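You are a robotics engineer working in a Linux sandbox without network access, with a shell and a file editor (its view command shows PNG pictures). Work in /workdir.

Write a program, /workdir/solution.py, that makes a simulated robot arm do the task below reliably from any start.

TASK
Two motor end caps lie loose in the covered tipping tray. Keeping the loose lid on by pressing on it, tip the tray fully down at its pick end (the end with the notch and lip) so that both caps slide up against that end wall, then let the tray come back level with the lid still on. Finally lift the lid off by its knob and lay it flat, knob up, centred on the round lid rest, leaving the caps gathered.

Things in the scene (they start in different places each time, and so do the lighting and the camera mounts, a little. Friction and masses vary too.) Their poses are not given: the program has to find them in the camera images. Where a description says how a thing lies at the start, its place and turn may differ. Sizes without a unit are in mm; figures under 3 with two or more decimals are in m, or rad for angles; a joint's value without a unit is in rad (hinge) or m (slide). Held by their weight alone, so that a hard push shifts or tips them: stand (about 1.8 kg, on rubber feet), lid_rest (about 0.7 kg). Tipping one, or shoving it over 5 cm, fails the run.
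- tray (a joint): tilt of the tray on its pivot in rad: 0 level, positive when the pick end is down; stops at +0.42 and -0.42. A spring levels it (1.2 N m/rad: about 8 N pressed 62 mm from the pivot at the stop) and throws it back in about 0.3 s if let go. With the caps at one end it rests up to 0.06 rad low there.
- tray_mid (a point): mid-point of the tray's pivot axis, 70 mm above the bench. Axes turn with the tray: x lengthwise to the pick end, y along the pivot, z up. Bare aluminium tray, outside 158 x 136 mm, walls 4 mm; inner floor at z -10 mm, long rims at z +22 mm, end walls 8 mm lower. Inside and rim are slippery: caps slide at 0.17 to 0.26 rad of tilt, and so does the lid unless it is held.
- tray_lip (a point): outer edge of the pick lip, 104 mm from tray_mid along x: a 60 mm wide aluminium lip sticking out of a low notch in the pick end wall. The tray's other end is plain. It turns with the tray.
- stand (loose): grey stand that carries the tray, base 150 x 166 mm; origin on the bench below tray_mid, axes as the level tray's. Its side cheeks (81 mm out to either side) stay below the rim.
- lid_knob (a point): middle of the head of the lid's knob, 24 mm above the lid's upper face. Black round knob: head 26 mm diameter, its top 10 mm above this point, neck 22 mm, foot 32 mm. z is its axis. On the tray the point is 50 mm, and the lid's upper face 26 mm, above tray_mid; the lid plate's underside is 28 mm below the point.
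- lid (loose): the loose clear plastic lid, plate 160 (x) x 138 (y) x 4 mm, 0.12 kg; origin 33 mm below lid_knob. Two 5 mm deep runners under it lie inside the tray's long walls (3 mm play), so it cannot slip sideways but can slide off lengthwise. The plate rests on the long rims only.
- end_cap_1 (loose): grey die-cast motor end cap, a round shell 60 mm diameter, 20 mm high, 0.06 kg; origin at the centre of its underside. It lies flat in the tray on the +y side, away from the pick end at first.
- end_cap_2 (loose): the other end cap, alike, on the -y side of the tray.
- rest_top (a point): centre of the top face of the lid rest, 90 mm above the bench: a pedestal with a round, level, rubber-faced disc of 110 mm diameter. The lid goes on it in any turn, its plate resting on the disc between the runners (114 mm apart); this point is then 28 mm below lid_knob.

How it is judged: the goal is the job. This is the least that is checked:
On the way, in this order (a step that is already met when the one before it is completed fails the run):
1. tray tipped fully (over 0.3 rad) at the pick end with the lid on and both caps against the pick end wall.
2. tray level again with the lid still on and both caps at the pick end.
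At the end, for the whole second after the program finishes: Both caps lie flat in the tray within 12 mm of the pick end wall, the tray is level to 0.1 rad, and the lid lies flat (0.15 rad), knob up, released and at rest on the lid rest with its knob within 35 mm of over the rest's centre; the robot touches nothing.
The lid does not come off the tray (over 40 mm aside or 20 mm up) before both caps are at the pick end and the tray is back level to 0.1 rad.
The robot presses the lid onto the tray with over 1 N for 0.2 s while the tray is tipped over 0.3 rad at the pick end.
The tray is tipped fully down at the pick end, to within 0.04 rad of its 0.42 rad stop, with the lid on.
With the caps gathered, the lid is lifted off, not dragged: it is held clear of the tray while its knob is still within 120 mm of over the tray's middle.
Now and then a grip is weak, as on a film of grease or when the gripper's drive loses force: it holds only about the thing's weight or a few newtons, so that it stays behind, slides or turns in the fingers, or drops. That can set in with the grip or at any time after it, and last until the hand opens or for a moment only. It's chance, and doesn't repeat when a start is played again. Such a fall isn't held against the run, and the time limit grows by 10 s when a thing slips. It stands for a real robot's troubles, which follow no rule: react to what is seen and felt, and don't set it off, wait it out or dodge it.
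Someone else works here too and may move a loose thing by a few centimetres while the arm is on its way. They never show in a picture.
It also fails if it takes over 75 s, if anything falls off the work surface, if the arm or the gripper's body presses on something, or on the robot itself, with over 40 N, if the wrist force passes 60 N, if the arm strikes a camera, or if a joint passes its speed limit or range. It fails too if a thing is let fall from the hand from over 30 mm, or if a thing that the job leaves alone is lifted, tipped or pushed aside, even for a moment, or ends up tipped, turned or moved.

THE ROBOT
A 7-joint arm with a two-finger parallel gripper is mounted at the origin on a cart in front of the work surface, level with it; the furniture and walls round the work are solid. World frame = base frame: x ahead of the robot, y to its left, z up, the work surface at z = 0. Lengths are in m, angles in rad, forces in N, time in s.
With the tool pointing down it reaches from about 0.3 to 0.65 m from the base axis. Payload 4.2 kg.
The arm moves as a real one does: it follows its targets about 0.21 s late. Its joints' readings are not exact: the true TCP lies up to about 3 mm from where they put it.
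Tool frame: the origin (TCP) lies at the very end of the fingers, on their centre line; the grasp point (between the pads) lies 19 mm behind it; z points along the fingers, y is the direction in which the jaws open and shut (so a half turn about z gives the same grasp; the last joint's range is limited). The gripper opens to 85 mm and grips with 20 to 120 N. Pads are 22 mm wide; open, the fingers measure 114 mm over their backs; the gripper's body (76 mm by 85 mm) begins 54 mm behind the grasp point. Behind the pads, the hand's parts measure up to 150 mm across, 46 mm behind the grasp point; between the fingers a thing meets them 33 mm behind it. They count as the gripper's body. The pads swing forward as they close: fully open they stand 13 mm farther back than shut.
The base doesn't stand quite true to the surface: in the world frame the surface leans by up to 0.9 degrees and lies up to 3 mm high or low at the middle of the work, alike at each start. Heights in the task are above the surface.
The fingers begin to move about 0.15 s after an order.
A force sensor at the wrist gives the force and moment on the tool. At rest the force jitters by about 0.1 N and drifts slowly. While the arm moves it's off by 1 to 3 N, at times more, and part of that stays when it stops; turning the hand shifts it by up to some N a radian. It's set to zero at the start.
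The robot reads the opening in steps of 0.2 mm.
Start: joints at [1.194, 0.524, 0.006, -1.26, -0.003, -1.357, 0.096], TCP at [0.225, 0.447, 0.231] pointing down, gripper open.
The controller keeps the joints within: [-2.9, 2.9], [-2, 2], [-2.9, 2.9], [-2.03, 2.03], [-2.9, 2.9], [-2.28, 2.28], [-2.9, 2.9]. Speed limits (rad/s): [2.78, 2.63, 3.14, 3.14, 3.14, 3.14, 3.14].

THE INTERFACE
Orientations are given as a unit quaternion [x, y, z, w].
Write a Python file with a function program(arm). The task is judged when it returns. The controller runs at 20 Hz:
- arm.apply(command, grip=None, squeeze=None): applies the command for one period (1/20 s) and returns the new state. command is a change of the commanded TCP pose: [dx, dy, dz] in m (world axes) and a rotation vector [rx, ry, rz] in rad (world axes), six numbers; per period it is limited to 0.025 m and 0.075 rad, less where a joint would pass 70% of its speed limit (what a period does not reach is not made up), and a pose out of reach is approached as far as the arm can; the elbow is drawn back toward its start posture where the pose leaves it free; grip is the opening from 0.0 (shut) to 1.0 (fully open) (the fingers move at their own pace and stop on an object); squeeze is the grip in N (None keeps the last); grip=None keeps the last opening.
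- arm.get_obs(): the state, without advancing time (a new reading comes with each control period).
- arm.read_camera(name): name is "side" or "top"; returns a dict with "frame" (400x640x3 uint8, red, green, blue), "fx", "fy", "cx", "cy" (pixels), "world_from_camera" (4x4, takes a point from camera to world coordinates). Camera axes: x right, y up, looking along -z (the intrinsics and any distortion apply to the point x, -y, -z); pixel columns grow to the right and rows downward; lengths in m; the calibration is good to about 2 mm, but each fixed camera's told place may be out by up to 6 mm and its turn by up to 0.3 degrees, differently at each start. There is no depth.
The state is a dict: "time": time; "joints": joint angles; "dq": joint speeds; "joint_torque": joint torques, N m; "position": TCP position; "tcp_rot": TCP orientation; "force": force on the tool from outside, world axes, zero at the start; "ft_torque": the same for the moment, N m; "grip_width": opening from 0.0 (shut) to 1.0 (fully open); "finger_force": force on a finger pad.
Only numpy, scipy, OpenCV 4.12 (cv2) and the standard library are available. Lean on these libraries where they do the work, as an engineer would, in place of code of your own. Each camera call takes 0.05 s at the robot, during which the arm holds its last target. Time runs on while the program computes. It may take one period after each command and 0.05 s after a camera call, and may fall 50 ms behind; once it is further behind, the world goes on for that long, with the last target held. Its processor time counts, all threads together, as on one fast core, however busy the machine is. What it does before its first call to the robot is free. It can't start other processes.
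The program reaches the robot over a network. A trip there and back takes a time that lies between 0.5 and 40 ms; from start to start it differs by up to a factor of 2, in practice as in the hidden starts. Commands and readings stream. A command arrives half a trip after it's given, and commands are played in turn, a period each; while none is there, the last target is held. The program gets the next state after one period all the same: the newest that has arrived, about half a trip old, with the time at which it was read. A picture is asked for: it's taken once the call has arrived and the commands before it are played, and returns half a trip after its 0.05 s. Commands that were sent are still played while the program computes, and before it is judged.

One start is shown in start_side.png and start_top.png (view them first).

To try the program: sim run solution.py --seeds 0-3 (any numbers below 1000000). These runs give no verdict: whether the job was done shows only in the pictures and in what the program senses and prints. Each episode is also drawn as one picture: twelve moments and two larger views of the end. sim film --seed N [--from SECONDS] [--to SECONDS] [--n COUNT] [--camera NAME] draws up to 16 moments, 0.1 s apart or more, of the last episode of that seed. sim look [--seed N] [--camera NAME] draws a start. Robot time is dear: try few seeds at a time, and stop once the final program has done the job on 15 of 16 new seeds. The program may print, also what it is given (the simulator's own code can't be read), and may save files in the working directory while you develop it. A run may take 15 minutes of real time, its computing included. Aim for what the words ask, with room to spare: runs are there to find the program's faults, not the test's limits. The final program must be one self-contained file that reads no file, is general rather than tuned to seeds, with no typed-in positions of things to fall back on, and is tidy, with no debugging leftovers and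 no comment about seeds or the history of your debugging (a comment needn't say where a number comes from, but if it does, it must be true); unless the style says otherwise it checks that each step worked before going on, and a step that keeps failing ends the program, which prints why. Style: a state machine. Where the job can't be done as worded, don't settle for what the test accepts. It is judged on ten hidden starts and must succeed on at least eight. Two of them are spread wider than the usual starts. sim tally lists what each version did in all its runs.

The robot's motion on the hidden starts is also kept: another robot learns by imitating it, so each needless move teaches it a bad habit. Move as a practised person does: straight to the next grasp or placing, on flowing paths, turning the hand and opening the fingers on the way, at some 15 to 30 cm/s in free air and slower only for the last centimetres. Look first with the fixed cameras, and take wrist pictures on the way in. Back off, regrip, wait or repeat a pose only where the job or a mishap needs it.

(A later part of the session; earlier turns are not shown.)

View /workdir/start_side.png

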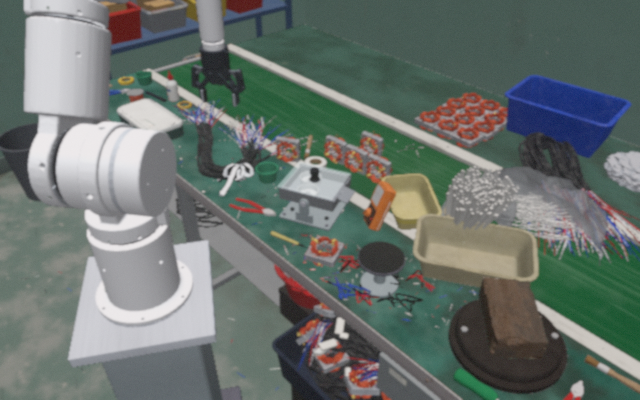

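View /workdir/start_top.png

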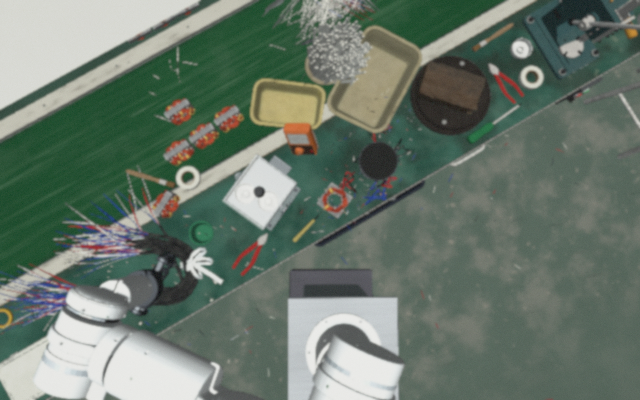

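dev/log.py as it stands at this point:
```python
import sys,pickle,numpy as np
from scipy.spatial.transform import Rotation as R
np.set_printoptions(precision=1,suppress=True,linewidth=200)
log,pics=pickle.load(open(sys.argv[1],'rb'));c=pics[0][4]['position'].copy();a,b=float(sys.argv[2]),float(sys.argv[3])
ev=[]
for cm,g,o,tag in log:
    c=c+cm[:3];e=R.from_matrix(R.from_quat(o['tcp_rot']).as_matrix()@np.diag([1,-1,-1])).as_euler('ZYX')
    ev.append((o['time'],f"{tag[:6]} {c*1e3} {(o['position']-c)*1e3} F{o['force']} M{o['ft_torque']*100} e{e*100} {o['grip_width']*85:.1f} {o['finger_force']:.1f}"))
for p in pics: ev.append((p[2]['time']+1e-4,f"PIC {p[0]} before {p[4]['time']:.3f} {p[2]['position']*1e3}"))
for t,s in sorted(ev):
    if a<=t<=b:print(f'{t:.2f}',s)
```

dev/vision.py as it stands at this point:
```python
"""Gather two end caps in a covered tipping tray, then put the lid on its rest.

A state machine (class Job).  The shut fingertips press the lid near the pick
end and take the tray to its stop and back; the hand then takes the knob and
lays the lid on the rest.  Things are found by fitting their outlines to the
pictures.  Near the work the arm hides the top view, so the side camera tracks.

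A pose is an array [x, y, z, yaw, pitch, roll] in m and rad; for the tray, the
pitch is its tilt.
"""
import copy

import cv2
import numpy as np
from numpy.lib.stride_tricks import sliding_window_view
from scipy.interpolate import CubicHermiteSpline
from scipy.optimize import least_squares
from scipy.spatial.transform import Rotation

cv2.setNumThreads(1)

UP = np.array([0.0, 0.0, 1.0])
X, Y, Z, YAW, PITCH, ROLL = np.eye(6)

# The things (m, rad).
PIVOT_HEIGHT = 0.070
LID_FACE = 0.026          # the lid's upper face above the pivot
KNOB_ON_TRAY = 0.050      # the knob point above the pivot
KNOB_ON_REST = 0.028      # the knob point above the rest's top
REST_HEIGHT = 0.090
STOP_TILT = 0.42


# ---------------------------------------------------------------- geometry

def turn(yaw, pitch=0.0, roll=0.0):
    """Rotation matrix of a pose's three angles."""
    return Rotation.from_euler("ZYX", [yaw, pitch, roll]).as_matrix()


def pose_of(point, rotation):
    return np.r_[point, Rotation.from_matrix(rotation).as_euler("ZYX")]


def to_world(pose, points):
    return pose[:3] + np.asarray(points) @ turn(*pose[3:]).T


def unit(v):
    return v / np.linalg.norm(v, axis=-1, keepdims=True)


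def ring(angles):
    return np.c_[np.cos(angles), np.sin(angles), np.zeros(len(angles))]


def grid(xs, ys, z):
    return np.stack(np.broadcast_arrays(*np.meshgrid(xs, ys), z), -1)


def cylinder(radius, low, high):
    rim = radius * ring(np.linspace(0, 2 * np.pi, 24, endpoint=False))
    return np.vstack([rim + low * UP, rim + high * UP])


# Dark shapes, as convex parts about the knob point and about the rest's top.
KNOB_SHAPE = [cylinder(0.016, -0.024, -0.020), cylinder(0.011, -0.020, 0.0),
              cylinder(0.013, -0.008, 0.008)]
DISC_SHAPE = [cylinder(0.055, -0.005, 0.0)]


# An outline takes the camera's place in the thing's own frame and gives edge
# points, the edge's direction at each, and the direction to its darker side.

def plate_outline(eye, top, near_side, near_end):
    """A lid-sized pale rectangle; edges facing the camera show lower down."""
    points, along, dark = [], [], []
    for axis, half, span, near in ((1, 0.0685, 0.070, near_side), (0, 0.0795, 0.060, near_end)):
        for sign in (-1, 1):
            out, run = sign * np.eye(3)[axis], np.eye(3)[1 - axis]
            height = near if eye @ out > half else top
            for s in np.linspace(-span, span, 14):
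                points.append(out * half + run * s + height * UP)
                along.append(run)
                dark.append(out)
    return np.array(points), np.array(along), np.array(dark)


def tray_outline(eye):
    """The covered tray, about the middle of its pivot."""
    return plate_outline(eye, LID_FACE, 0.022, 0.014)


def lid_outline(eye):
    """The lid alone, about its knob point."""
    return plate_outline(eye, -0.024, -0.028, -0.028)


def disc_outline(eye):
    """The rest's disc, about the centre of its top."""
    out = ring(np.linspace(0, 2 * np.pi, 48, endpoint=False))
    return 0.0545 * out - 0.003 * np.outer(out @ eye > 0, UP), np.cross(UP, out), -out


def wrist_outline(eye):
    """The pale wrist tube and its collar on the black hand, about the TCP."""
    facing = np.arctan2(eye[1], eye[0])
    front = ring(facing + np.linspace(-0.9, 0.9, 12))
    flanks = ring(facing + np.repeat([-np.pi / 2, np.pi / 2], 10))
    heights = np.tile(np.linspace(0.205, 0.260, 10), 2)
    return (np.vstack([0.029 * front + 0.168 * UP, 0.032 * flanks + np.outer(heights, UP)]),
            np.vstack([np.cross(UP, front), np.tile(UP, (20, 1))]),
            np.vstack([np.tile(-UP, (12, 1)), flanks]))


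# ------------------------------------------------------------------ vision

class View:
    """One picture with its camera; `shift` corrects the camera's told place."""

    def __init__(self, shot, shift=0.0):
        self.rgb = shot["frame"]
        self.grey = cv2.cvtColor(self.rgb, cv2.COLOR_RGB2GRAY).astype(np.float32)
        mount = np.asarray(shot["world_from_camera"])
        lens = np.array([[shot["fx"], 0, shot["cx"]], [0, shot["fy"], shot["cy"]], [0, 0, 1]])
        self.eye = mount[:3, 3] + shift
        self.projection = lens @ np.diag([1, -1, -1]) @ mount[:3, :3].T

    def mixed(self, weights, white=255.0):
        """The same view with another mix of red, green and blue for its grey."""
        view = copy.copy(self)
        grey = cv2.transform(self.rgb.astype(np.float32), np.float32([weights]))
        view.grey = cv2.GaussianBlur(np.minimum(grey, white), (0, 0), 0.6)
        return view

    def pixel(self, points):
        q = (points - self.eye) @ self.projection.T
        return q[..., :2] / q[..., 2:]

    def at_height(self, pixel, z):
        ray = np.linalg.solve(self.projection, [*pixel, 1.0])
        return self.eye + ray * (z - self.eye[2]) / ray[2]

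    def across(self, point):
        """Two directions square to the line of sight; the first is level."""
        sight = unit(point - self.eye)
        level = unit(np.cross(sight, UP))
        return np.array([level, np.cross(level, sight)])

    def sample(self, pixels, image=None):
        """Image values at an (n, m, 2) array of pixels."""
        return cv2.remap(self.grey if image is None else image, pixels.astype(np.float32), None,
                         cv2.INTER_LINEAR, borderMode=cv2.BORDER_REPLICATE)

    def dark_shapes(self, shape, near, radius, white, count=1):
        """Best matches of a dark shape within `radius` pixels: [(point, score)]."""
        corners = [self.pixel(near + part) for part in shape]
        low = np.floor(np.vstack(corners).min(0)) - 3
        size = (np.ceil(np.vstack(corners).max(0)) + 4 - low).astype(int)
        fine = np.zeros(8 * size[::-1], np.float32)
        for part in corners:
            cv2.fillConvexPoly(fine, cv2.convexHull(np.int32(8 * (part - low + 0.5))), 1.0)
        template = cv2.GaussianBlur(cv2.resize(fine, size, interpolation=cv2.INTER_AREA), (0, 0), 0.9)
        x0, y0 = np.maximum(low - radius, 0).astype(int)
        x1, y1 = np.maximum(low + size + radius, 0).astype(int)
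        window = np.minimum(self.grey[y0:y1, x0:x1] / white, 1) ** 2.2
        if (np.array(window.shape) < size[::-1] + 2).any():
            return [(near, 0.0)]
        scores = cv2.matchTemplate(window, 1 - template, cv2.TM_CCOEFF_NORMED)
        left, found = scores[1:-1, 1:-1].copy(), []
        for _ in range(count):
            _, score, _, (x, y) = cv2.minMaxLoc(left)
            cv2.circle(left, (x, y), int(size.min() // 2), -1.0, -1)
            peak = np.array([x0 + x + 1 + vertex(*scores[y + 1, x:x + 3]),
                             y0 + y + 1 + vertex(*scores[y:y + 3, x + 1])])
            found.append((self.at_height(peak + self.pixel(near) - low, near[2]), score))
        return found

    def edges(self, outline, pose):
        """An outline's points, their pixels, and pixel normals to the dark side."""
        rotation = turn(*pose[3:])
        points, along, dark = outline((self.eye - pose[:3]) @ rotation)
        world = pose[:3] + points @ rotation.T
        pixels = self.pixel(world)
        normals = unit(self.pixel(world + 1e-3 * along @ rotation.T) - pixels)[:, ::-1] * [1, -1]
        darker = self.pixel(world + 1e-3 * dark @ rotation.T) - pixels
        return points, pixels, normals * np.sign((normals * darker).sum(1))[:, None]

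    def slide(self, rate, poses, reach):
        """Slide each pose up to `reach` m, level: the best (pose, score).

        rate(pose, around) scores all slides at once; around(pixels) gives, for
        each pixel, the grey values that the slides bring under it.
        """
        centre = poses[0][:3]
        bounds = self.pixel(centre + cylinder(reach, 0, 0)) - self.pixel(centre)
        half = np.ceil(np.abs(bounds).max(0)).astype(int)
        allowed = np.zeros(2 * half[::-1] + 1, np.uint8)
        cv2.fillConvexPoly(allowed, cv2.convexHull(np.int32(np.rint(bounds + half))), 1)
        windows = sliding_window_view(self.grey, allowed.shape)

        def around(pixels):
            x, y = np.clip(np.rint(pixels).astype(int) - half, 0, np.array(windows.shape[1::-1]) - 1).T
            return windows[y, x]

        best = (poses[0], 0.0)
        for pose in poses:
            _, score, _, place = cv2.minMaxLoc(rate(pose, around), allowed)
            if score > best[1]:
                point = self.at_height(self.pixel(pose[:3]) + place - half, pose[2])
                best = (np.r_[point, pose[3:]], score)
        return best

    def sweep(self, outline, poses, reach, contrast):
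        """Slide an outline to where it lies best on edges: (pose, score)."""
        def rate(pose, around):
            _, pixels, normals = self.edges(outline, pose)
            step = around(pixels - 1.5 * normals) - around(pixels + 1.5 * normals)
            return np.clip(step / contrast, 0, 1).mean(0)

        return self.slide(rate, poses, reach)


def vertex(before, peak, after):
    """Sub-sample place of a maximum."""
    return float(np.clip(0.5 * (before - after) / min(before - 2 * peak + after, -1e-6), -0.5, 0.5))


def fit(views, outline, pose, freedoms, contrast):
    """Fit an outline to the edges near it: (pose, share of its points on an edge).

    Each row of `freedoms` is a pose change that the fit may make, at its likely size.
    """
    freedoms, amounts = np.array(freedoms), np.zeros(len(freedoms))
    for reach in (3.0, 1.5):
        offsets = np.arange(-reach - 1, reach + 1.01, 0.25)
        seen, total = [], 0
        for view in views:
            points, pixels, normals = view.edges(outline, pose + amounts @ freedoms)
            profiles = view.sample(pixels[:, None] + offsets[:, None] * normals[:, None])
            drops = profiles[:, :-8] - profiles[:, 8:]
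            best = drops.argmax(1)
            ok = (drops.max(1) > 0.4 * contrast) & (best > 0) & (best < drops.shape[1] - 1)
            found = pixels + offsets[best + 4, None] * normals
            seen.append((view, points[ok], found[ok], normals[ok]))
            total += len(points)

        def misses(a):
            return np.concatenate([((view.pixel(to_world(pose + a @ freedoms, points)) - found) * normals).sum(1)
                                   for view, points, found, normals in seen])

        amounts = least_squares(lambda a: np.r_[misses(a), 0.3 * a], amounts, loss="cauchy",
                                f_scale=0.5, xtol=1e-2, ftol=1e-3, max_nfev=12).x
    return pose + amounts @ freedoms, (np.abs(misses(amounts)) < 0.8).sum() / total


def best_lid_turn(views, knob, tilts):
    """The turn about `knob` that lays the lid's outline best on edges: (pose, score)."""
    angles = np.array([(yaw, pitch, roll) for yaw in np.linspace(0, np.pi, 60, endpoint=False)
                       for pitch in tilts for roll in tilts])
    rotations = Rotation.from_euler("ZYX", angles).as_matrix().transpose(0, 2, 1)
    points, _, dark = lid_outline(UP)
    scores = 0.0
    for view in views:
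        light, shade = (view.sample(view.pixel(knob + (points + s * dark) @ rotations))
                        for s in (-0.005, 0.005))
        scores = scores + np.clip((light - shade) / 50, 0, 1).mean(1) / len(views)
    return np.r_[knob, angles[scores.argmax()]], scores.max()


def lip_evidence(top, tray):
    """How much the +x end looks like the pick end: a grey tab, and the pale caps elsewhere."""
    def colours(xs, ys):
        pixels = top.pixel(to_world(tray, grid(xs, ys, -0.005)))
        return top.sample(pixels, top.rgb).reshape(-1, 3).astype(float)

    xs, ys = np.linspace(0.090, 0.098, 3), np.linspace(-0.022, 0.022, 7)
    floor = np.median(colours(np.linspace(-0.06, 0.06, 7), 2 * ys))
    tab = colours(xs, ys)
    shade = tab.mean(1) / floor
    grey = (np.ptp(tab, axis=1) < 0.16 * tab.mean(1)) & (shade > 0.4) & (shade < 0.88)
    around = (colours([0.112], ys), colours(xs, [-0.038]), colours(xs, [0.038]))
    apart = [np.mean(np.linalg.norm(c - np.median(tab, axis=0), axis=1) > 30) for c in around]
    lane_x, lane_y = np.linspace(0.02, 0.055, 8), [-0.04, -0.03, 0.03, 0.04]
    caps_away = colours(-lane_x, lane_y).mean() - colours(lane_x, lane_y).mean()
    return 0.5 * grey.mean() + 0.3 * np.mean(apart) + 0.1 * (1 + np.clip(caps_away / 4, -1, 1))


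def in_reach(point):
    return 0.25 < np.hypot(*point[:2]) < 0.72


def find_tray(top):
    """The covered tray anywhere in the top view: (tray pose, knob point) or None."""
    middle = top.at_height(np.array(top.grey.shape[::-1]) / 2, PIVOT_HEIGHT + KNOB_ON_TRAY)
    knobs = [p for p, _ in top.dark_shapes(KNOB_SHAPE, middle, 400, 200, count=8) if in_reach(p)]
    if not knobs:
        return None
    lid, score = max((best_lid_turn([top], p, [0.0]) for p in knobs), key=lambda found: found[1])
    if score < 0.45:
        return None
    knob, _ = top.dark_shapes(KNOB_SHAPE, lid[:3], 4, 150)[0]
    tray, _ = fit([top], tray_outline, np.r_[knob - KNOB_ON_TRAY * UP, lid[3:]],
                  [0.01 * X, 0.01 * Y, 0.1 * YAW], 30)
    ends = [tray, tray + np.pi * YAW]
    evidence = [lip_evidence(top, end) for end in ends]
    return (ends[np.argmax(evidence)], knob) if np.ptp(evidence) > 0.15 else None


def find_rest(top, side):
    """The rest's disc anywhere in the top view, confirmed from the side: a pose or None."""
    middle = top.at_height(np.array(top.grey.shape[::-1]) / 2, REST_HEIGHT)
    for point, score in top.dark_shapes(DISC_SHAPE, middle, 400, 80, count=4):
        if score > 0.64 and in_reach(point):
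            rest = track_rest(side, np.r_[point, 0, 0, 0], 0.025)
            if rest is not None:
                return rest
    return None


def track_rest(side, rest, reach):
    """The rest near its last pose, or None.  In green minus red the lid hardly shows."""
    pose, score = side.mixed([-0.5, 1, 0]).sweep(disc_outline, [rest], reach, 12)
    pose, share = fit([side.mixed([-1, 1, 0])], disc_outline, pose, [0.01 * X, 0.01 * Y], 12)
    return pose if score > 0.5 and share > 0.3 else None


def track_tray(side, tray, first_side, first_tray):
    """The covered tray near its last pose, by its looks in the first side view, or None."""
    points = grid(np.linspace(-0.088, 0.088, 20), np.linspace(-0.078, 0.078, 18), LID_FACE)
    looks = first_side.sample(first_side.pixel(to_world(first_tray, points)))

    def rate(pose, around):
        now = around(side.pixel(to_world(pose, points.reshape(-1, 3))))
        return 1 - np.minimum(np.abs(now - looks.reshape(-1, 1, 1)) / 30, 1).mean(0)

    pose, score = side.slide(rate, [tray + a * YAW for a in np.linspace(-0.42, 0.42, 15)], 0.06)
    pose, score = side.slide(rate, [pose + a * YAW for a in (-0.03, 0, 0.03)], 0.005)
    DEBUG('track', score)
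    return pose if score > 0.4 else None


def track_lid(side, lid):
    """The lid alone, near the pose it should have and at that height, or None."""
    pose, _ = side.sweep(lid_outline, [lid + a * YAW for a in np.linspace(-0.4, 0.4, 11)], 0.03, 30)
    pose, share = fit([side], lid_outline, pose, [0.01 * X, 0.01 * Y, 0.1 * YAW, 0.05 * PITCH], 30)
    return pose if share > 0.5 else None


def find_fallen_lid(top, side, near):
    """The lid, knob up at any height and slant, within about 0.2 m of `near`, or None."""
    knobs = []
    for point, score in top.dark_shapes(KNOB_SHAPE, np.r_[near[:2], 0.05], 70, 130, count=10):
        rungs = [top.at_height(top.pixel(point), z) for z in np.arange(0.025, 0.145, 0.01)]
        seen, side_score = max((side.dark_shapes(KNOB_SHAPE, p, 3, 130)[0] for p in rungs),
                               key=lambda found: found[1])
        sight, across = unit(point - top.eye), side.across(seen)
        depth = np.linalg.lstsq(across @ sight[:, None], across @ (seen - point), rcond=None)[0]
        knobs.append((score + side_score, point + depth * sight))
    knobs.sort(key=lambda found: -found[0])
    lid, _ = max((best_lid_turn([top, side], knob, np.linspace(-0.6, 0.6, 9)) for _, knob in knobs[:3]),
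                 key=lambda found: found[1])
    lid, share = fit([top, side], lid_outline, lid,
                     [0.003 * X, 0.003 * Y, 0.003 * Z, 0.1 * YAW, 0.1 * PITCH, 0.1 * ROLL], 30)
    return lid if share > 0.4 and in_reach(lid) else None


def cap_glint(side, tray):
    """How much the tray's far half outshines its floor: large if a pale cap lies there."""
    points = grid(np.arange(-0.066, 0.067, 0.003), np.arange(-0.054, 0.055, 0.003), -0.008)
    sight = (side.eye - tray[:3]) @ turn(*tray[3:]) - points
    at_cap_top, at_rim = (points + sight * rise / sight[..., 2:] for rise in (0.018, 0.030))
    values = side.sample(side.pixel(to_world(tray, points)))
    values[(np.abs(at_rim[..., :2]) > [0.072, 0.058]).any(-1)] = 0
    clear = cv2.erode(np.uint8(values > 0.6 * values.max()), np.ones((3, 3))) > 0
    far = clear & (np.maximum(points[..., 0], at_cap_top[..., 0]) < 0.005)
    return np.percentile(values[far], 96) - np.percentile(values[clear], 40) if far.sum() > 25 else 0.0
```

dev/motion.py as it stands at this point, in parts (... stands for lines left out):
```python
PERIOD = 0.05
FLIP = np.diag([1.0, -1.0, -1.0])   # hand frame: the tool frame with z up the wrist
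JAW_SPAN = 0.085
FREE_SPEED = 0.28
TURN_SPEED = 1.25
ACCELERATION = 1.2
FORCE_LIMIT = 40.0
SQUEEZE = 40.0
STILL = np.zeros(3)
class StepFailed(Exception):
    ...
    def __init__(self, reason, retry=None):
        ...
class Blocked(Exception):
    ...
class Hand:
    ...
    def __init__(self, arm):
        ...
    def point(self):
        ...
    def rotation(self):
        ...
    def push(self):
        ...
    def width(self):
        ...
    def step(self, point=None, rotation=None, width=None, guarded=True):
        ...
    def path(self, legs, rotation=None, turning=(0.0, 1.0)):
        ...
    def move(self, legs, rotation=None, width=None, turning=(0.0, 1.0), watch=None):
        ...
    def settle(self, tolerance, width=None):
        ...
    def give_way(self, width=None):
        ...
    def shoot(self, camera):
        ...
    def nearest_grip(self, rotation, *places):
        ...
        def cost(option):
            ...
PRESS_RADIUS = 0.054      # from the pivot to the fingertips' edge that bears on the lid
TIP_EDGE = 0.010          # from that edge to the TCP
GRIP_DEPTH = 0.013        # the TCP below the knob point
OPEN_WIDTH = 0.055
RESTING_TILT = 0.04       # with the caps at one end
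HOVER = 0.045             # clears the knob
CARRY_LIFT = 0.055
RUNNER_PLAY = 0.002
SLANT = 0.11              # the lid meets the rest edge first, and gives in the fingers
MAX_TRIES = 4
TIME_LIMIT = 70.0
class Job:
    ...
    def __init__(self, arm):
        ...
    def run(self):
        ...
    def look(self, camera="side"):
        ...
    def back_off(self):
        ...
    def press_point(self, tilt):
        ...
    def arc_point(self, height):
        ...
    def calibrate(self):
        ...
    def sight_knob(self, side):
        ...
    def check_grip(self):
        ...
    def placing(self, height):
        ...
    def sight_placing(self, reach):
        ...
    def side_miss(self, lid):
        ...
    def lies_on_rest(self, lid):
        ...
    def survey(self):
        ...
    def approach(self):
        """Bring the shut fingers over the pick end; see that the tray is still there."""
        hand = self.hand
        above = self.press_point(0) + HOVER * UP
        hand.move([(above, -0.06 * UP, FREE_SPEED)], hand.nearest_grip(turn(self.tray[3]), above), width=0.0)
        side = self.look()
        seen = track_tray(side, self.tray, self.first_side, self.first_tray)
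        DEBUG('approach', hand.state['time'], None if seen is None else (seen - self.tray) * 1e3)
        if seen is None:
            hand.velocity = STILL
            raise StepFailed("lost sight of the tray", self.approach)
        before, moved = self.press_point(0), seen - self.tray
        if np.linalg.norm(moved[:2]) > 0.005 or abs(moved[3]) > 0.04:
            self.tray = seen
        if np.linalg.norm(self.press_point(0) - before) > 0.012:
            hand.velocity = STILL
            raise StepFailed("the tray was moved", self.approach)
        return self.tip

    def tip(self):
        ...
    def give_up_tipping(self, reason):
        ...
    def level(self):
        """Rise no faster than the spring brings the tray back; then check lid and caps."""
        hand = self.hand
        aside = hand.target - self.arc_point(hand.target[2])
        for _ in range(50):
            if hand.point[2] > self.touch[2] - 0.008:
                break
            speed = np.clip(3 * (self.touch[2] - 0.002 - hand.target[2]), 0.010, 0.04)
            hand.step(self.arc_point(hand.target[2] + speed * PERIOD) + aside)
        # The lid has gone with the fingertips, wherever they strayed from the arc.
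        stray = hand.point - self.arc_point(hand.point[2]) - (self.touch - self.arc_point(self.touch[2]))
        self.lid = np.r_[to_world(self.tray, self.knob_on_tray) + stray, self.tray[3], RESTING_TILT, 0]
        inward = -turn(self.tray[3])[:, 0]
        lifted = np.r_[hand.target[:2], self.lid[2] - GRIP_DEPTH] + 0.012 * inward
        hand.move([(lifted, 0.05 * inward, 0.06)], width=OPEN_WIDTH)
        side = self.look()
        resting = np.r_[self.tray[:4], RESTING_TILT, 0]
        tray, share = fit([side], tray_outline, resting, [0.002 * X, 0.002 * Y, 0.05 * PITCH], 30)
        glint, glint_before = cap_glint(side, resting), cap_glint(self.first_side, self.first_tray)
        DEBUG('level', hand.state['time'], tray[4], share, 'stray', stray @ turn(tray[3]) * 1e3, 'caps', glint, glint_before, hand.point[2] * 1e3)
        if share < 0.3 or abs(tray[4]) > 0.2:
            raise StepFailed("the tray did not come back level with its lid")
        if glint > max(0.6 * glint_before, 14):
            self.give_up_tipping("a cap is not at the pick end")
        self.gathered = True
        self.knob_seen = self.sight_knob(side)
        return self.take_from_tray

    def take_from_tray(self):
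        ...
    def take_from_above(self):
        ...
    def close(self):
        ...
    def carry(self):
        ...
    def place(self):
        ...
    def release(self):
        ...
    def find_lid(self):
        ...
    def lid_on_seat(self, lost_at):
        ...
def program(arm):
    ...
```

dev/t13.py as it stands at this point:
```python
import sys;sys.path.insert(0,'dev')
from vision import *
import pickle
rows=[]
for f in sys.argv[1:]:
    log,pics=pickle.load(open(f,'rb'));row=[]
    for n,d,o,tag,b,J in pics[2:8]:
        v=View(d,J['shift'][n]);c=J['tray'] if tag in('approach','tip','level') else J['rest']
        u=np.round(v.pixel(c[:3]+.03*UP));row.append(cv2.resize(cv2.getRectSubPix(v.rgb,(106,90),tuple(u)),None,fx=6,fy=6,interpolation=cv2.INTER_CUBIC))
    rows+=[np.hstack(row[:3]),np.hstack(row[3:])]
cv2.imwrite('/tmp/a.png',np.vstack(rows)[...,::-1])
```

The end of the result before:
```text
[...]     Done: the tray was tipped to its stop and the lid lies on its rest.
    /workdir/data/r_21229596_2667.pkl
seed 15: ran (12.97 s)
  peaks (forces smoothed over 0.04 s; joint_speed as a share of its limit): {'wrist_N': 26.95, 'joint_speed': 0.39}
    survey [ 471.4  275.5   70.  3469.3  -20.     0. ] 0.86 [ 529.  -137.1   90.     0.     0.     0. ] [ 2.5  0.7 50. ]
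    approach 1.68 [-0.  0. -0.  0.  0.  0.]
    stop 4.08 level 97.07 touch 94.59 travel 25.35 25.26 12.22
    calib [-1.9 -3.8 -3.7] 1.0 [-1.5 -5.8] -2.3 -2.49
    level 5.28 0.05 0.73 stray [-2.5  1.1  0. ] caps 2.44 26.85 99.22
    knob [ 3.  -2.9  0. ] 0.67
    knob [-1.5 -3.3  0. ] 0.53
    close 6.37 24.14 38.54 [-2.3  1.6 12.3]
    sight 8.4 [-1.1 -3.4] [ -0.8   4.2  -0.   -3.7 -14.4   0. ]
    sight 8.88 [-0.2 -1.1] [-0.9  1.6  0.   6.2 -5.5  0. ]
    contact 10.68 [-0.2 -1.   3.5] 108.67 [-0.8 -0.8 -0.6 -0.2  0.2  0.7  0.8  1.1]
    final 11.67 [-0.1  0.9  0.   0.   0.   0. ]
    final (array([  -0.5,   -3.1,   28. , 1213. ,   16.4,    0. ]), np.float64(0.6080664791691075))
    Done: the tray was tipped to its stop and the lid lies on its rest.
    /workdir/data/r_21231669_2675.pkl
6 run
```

```bash
cd /workdir; python3 - <<'E'
s=open('dev/vision.py').read()
s=s.replace("0.168 * UP","0.169 * UP");open('dev/vision.py','w').write(s)
s=open('dev/motion.py').read()
s=s.replace('''        self.lid = np.r_[to_world(self.tray, self.knob_on_tray) + stray, self.tray[3], RESTING_TILT, 0]
''','''        resting = np.r_[self.tray[:4], RESTING_TILT, 0]
        self.lid = np.r_[to_world(resting, self.knob_on_tray) + stray, resting[3:]]
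''').replace('''        side = self.look()
        resting = np.r_[self.tray[:4], RESTING_TILT, 0]
''','''        side = self.look()
''')
open('dev/motion.py','w').write(s)
E
cat > dev/hook_drop.py <<'E'

_H={'n':0}
def HOOK(s,tag,j,c,grip):
    o=j.hand.state
    if tag in('carry','place') and _H['n']==0:
        mode=MODES[int(round(j.first_tray[3]*10))]
        d=np.linalg.norm((o['position']-j.tray[:3])[:2]); r=np.linalg.norm((o['position']-j.rest[:3])[:2])
        if (mode=='lift') or (mode=='edge' and d>.02) or (mode=='mid' and d>.13) or (mode=='rest' and r<.02): _H['n']=1;print('DROP',mode,o['time'])
    if 0<_H['n']<=5: _H['n']+=1; return c,.42
    if _H['n']==6: _H['n']+=1; return c,0.
    return c,grip
E
(cat dev/vision.py dev/motion.py dev/rec.py dev/hook_drop.py; echo "MODES={41:'lift',34:'edge',36:'mid',48:'rest'}") > dev/x.py; mv data/r_* data/old; sim run dev/x.py --seeds 10-13 | grep -v -e track -e printed -e survey -e calib -e 'stop ' -e 'approach '
```

```text
seed 10: ran (18.74 s, 0.22 s of it while the program computed)
  peaks (forces smoothed over 0.04 s; joint_speed as a share of its limit): {'wrist_N': 26.66, 'joint_speed': 0.23}
    level 5.69 0.07 0.57 stray [-1.2 -0.1  0. ] caps 1.53 30.59 101.13
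    knob [ 3.6  0.4 -0. ] 0.56
    knob [ 3.  -0.6 -0. ] 0.77
    close 6.77 24.14 39.21 [-0.2 -0.4 -0.7]
    DROP lift 6.7667
    carry: the lid slipped out of the fingers; going on with find_lid
    seat [-1.6 -2.7  0. ] 0.97 0.57 [4.3 6.2 0.  5.2 0.  0. ]
    found 10.01 [457.5 246.1 117.7 964.2 -81.4  14.8]
    close 12.82 24.14 38.47 [ 0.  -0.8 13.2]
    sight 14.51 [0.3 0.8] [ 0.8 -4.6 -0.  16.   7.9  0. ]
    sight 14.99 [-0.5 -1.1] [-0.1 -5.9  0.  -5.2 14.   0. ]
    contact 16.44 [0.1 0.4 6.5] 111.63 [-1.  -1.  -1.2 -0.7 -0.6 -0.4  0.3  0.9]
    final 17.43 [0.4 1.  0.  0.  0.  0. ]
    final (array([  -0.4,    0.7,   28. , 1185.5,    9.4,    0. ]), np.float64(0.5962172728825532))
    /workdir/data/r_21295482_2752.pkl
seed 11: ran (20.07 s, 0.23 s of it while the program computed)
  peaks (forces smoothed over 0.04 s; joint_speed as a share of its limit): {'wrist_N': 29.45, 'joint_speed': 0.45}
    level 5.49 0.06 0.71 stray [-2.8  0.7  0. ] caps 1.77 27.08 100.74
    knob [0.5 0.9 0. ] 0.86
    close 6.64 24.14 38.61 [-1.4  3.2 11. ]
    DROP edge 7.2417
    carry: the lid slipped out of the fingers; going on with find_lid
    found 10.1 [487.  156.8  64.1 244.7  -1.1 716.8]
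    close 13.28 24.39 37.77 [ 1.5 -6.3 27.3]
    sight 15.65 [0.8 1.2] [ 2.3  1.9  0.  14.2 17.1  0. ]
    sight 16.13 [-0.7 -1.3] [  4.1  -0.2  -0.  -10.8  -7.6   0. ]
    contact 17.78 [0.5 0.7 4.8] 109.93 [-1.4 -1.5 -1.3 -0.8 -0.6 -0.1  0.2  0.8]
    final 18.77 [0.5 1.3 0.  0.  0.  0. ]
    final (array([  -0.4,   -1.2,   28. , 1068.9,   13.6,    0. ]), np.float64(0.2581953038863968))
    /workdir/data/r_21301769_2753.pkl
seed 12: ran (17.22 s, 0.22 s of it while the program computed)
  peaks (forces smoothed over 0.04 s; joint_speed as a share of its limit): {'wrist_N': 26.75, 'joint_speed': 0.42}
    level 5.79 0.04 0.68 stray [-2.3 -0.   0. ] caps 1.28 32.68 99.29
    knob [-1.  -4.6  0. ] 0.61
    knob [-1.9  1.1  0. ] 0.61
    close 6.92 24.39 38.26 [-3.3  2.3 17.3]
    DROP mid 7.975
    sight 8.61 [-1.8 -4.2] None
    place: the lid slipped out of the fingers; going on with find_lid
    seat [-14.5  -0.6   0. ] 0.37 0.14 [ 10.6   6.4   0.  198.7   0.    0. ]
    found 11.05 [535.9  57.4  54.8 980.7 318.7  60.8]
    close 13.82 24.14 38.93 [-0.3  1.7  4.6]
    sight 15.35 [ 0.9 -2.9] None
    place: cannot see the lid and its rest; going on with carry
    sight 15.62 [ 1.1 -2.4] None
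    place: cannot see the lid and its rest; going on with carry
    sight 15.91 [ 1.3 -2.8] None
    Stopped in place: cannot see the lid and its rest
    /workdir/data/r_21297128_2754.pkl
seed 13: ran (12.35 s)
  peaks (forces smoothed over 0.04 s; joint_speed as a share of its limit): {'wrist_N': 21.64, 'joint_speed': 0.31}; upsets: ['lid_rest was moved 32 mm at 8.3 s']
    level 5.53 0.07 0.66 stray [-2.5 -1.7  0. ] caps 0.5 23.57 100.51
    knob [ 1. -0.  0.] 0.56
    knob [-3.3 -1.2  0. ] 0.67
    close 6.61 24.14 38.93 [-0.6  0.1  4.5]
    sight 9.03 [-18.3 -28.8] [ 1.7  0.8  0.   1.8 -6.3  0. ]
    DROP rest 9.4333
    sight 9.76 [-0.3  0.3] [ -7.3 -15.5   0.   -4.4  14.2   0. ]
    contact 10.06 [-3.6 -7.9  7. ] 124.15 [ 0.5  0.5  0.5  0.2  0.5  1.8 16. ]
    final 11.04 [0.7 0.6 0.  0.  0.  0. ]
    final (array([   0.9,   -1.1,   28. , 1157.6,   13.8,    0. ]), np.float64(1.2875786477818552))
    /workdir/data/r_21286823_2755.pkl
seed 10 drawn, picture: /workdir/pics/film_41_10.png
seed 11 drawn, picture: /workdir/pics/film_41_11.png
seed 12 drawn, picture: /workdir/pics/film_41_12.png
seed 13 drawn, picture: /workdir/pics/film_41_13.png
4 run
```

View /workdir/pics/film_41_12.png

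```bash
cd /workdir; cat > dev/t15.py <<'E'
import sys;sys.path.insert(0,'dev')
from vision import *
import pickle
ims=[]
for f in sys.argv[1:]:
    log,pics=pickle.load(open(f,'rb'))
    for i,(n,d,o,tag,b,J) in enumerate(pics):
        if tag=='find_lid' or (tag=='place' and pics[i-1][3]=='find_lid'):
            nx=[p for p in pics[i:] if p[3]!='find_lid'];L=nx[0][5]['lid'] if nx else J['lid']
            v=View(d,J['shift'][n]);c=L[:3] if tag=='find_lid' else o['position']
            u=np.round(v.pixel(c));im=cv2.resize(cv2.getRectSubPix(v.rgb,(121,101),tuple(u)),None,fx=4,fy=4,interpolation=cv2.INTER_CUBIC)
            if tag=='find_lid':
                for q in np.vstack([v.edges(lid_outline,L)[1],v.pixel(L[None,:3])]):cv2.circle(im,tuple(np.int32((q-u+[60.5,50.5])*4)),1,(255,0,0),-1)
            ims.append(im)
ims+=[ims[0]*0]*(-len(ims)%4)
cv2.imwrite('/tmp/a.png',np.vstack([np.hstack(ims[i:i+4]) for i in range(0,len(ims),4)])[...,::-1])
E
python3 dev/t15.py data/r_21295482_2752.pkl data/r_21301769_2753.pkl data/r_21297128_2754.pkl; python3 dev/log.py data/r_21297128_2754.pkl 7.9 9 | cut -c1-150;python3 dev/log.py data/r_21297128_2754.pkl 11 14.6 | awk 'NR%3==0'| cut -c1-150
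```

View /tmp/a.png

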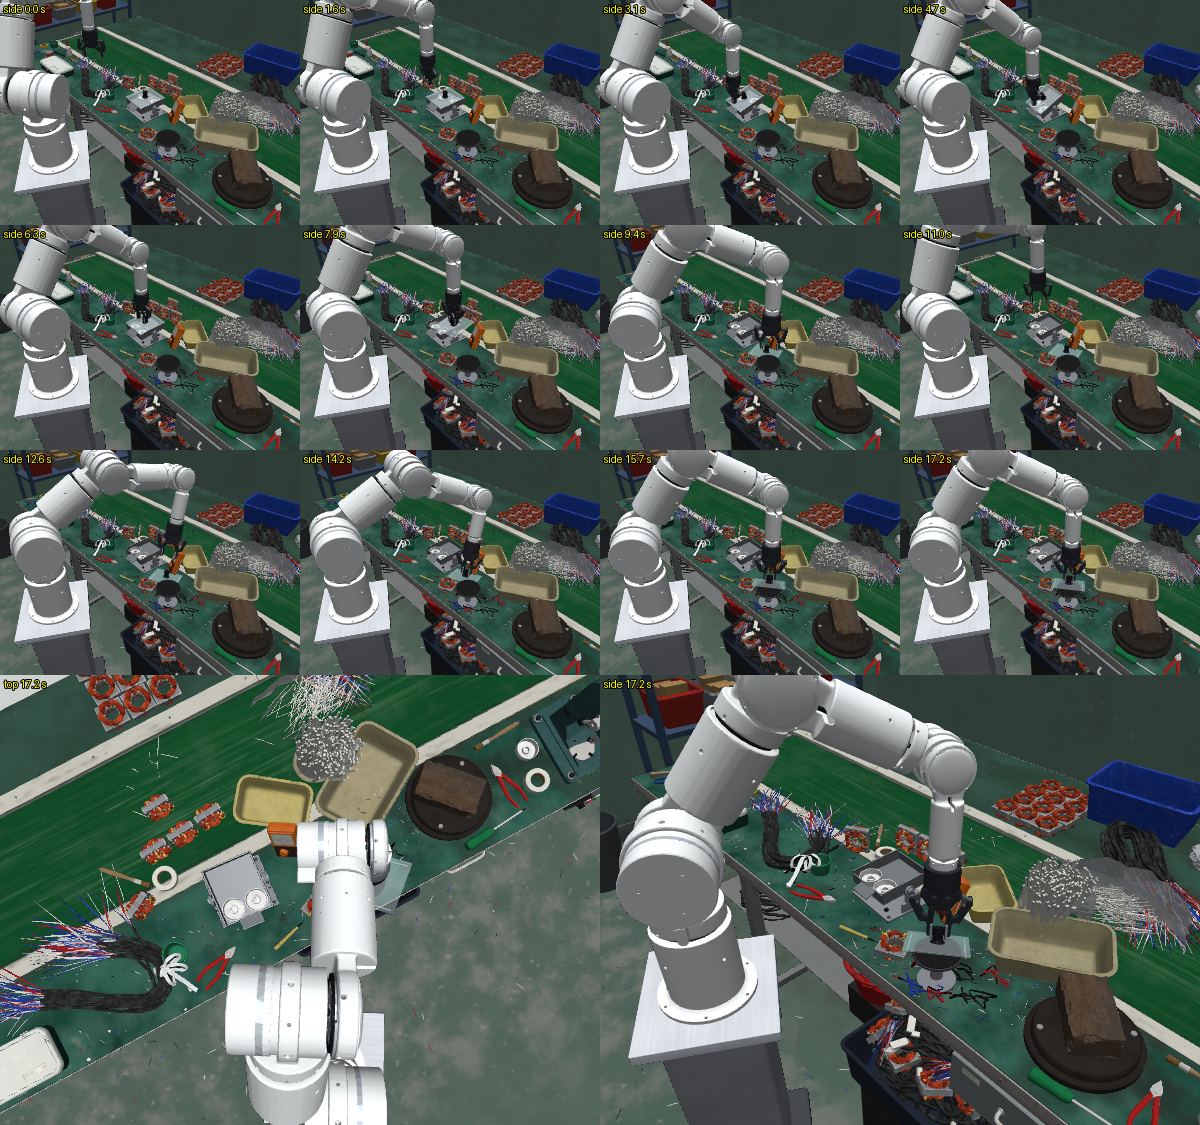

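```text
7.92 carry [485.5  54.5 158.2] [-2.3 66.   4.2] F[-0.4  0.5 -0. ] M[ 1.8 -0.4  2. ] e[69.3 -0.4 -1.9] 24.1 39.3
7.97 carry [487.   41.  158.2] [-2.2 65.9  4.2] F[-1.2  0.5 -0.8] M[ 1.3 -0.9  1.2] e[73.9  0.5 -2.1] 24.1 39.3
8.03 carry [488.5  27.6 158.2] [-2.1 65.5  4.2] F[-0.2 -0.1 -2.2] M[ 2.5 -2.3  1.2] e[78.6  1.4 -2.2] 24.1 39.3
8.07 carry [490.   14.6 158.2] [-1.9 64.7  4.3] F[-1.3  0.9 -1.8] M[ 2.2 -5.1  1.7] e[83.4  2.4 -2.3] 24.1 39.3
8.12 carry [491.4   2.  158.2] [-1.9 63.4  4.6] F[-1.6 -0.1 -2.1] M[ 2.5 -2.4  1. ] e[88.2  3.3 -2.4] 24.1 39.3
8.18 carry [492.7 -10.1 158.2] [-2.1 61.8  4.8] F[ 0.1  0.5 -2.5] M[ 3.4 -2.  -1.3] e[93.   4.2 -2.4] 25.6 2.1
8.22 carry [494.  -21.7 158.2] [-2.3 59.7  5.2] F[-0.1  1.7 -1.3] M[ 1.4 -4.3  1. ] e[97.6  5.2 -2.4] 32.6 0.0
8.28 carry [495.3 -33.2 157.7] [-2.7 57.8  6.1] F[ 0.3 -1.5 -0.3] M[ 4.6 -3.9  2.6] e[102.    6.1  -2.3] 35.6 0.0
8.32 carry [496.8 -46.8 154.8] [-3.6 58.5  9.4] F[-0.8 -1.  -0.5] M[ 2.8 -3.5  2.7] e[106.2   6.9  -2.1] 35.6 0.0
8.38 carry [498.3 -61.  150.2] [-4.  60.3 14.6] F[-0.4 -1.  -0. ] M[4.5 0.6 1. ] e[110.    7.6  -2. ] 35.6 0.0
8.43 carry [499.8 -73.7 145. ] [-3.7 60.8 20. ] F[-0.4 -0.2  1.4] M[ 6.2 -3.8  1.4] e[113.6   8.3  -2. ] 34.3 0.0
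8.47 carry [500.8 -82.8 140.2] [-3.5 57.6 24. ] F[-0.7  1.4  0.4] M[ 3.8 -7.9  2.2] e[116.6   8.9  -1.8] 27.4 0.0
8.53 carry [501.1 -86.3 137.1] [-3.9 48.3 25.3] F[-0.8  0.2  0.3] M[ 5.8 -6.2  1.7] e[119.2   9.6  -1.3] 19.9 0.0
8.61 PIC side before 8.525 [498.1 -58.8 156.7]
8.66 find_l [501.4 -88.3 137.8] [-2.5 19.3 14.7] F[-0.7 -1.7 -0.4] M[ 0.6 -5.6  1.3] e[122.6  10.5  -0.6] 0.7 0.0
8.71 find_l [501.6 -88.3 143.9] [-2.7 11.8  4.6] F[-0.4 -1.6 -1.1] M[-1.6 -2.   1.2] e[123.1  10.7  -0.3] 0.0 0.0
8.76 find_l [501.6 -87.1 152.4] [-2.6  5.8 -6.7] F[ 0.1 -0.2 -0.5] M[ 0.5 -1.9  1.5] e[123.5  10.7  -0.1] 0.0 0.0
8.81 find_l [501.6 -85.6 159.8] [ -2.    1.9 -15.7] F[-0.6 -0.2 -0.3] M[ 3.5 -3.9  0. ] e[124.   10.7   0. ] 1.5 0.0
8.86 find_l [501.6 -84.9 163. ] [ -0.4   0.2 -18.6] F[-1.5  0.3 -0.8] M[ 3.4 -2.8  1.9] e[124.4  10.6  -0.2] 8.2 0.0
8.91 find_l [501.6 -84.9 163. ] [  1.9   0.  -16.5] F[0.4 0.5 0.1] M[  8.5 -11.7  -0. ] e[124.7  10.5  -0.5] 15.7 0.0
8.96 find_l [501.6 -84.9 163. ] [  1.4  -0.3 -13.5] F[-0.7 -0.7 -0.1] M[ 8.6 -3.4  1.2] e[124.9  10.8  -0.1] 23.1 0.0
11.37 take_f [428.  219.9 219.2] [-3.   1.5  1.5] F[-0.9 -0.1  0.1] M[ 3.3 -1.8  3.9] e[124.8   0.1   0.1] 55.0 0.0
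11.52 take_f [442.4 201.3 215. ] [-15.3  21.6   6. ] F[-0.6 -0.5  1.1] M[1.5 0.8 0.7] e[124.8  -0.2  -0.1] 55.0 0.0
11.67 take_f [464.9 171.2 207.7] [-32.2  48.1  11.3] F[-1.2  1.3  0.8] M[6.6 2.3 1.4] e[123.8   1.2   1. ] 55.0 0.0
11.82 take_f [490.8 136.1 197.9] [-39.1  59.3  15.4] F[-1.7  0.5 -0.6] M[ 6.8 -3.9  1.8] e[120.3   5.3   2. ] 55.0 0.0
11.97 take_f [515.5 102.4 186. ] [-38.9  59.9  19.2] F[0. 0. 0.] M[ 9.5 -5.1 -1.3] e[115.4  10.7   3.1] 55.0 0.0
12.12 take_f [534.5  76.5 172.5] [-32.1  51.9  21.7] F[0.1 0.7 1. ] M[  7.6 -10.1   0.6] e[110.4  16.8   4.4] 55.0 0.0
12.27 take_f [543.   64.7 157.9] [-18.5  33.2  22.6] F[-0.8 -0.3  1.9] M[  8.5 -15.5   1. ] e[105.8  22.6   5.4] 55.0 0.0
12.42 take_f [543.7  65.2 128.9] [-5.7 12.7 35.1] F[-0.8  0.1 -0.4] M[  6.8 -21.1   3.9] e[101.8  27.5   6.2] 55.0 0.0
12.57 take_f [543.8  65.3  91.5] [-3.6  5.7 50.6] F[-2.1  0.7 -0.1] M[ 10.1 -10.8   3.3] e[99.5 30.7  7.1] 55.0 0.0
12.72 take_f [541.5  62.9  73. ] [ 2.1 10.  38. ] F[-1.1  1.7 -1.2] M[ 16.1 -19.    3.6] e[99.  30.8  7. ] 55.0 0.0
12.87 take_f [538.2  59.7  58.1] [ 3.7 10.9 26.5] F[-0.4 -0.   0.9] M[ 15.5 -19.4   2.8] e[99.  31.4  7. ] 55.0 0.0
13.02 take_f [535.1  56.5  47.8] [ 5.3 10.1 19.6] F[0.2 0.2 0.2] M[ 13.2 -18.3   3.2] e[99.  31.7  6.6] 55.0 0.0
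13.17 take_f [533.2  54.6  42.8] [ 4.   8.8 11.5] F[-0.4  0.  -0.1] M[ 14.6 -18.9   1.1] e[98.9 31.6  6.4] 55.0 0.0
13.32 close [533.   54.4  42.4] [1.4 4.  4.3] F[-0.2  0.6 -0.8] M[ 14.2 -16.3   2.6] e[98.5 31.8  6.2] 55.0 0.0
13.47 close [533.   54.4  42.4] [0.5 1.2 1.5] F[-0.8  0.2 -0. ] M[ 15.1 -17.4   5.6] e[98.2 31.8  6.1] 55.0 0.0
13.62 close [533.   54.4  42.4] [0.3 0.6 0.6] F[-0.6  0.1  0.3] M[ 16.4 -17.    3. ] e[98.1 31.8  6.1] 46.8 0.0
13.77 close [533.   54.4  42.4] [0.1 0.5 0.3] F[-1.1 -0.2  4.8] M[ 0.1 10.8 -4.2] e[98.1 31.8  6.1] 24.6 29.7
13.92 carry [532.9  54.4  50.1] [ 0.2  0.4 -7.4] F[1.3 2.4 5.9] M[ 34.5 -26.6  -4. ] e[98.  31.8  6.1] 24.1 39.1
14.07 carry [532.9  54.4  66.5] [  0.2   0.3 -23.8] F[0.5 2.4 3.9] M[ 41.5 -14.9  -8.7] e[98.  31.8  6.1] 24.1 38.9
14.22 carry [532.9  54.4  87.1] [ -4.1  -2.2 -35. ] F[-0.3 -0.5 -7. ] M[22.6 -1.  -1.4] e[97.9 32.9  6.7] 24.1 39.5
14.37 carry [532.9  54.4 108.6] [ -1.3  -3.  -33.6] F[-2.4 -2.9 -5.7] M[-5.9 13.2 -0.2] e[97.6 32.4  6. ] 24.1 41.8
14.52 carry [532.9  54.4 127.8] [  0.4  -0.5 -29.4] F[-1.8 -0.7 -0.5] M[-13.5   3.   -0.4] e[97.7 31.7  5.9] 24.1 41.9
```

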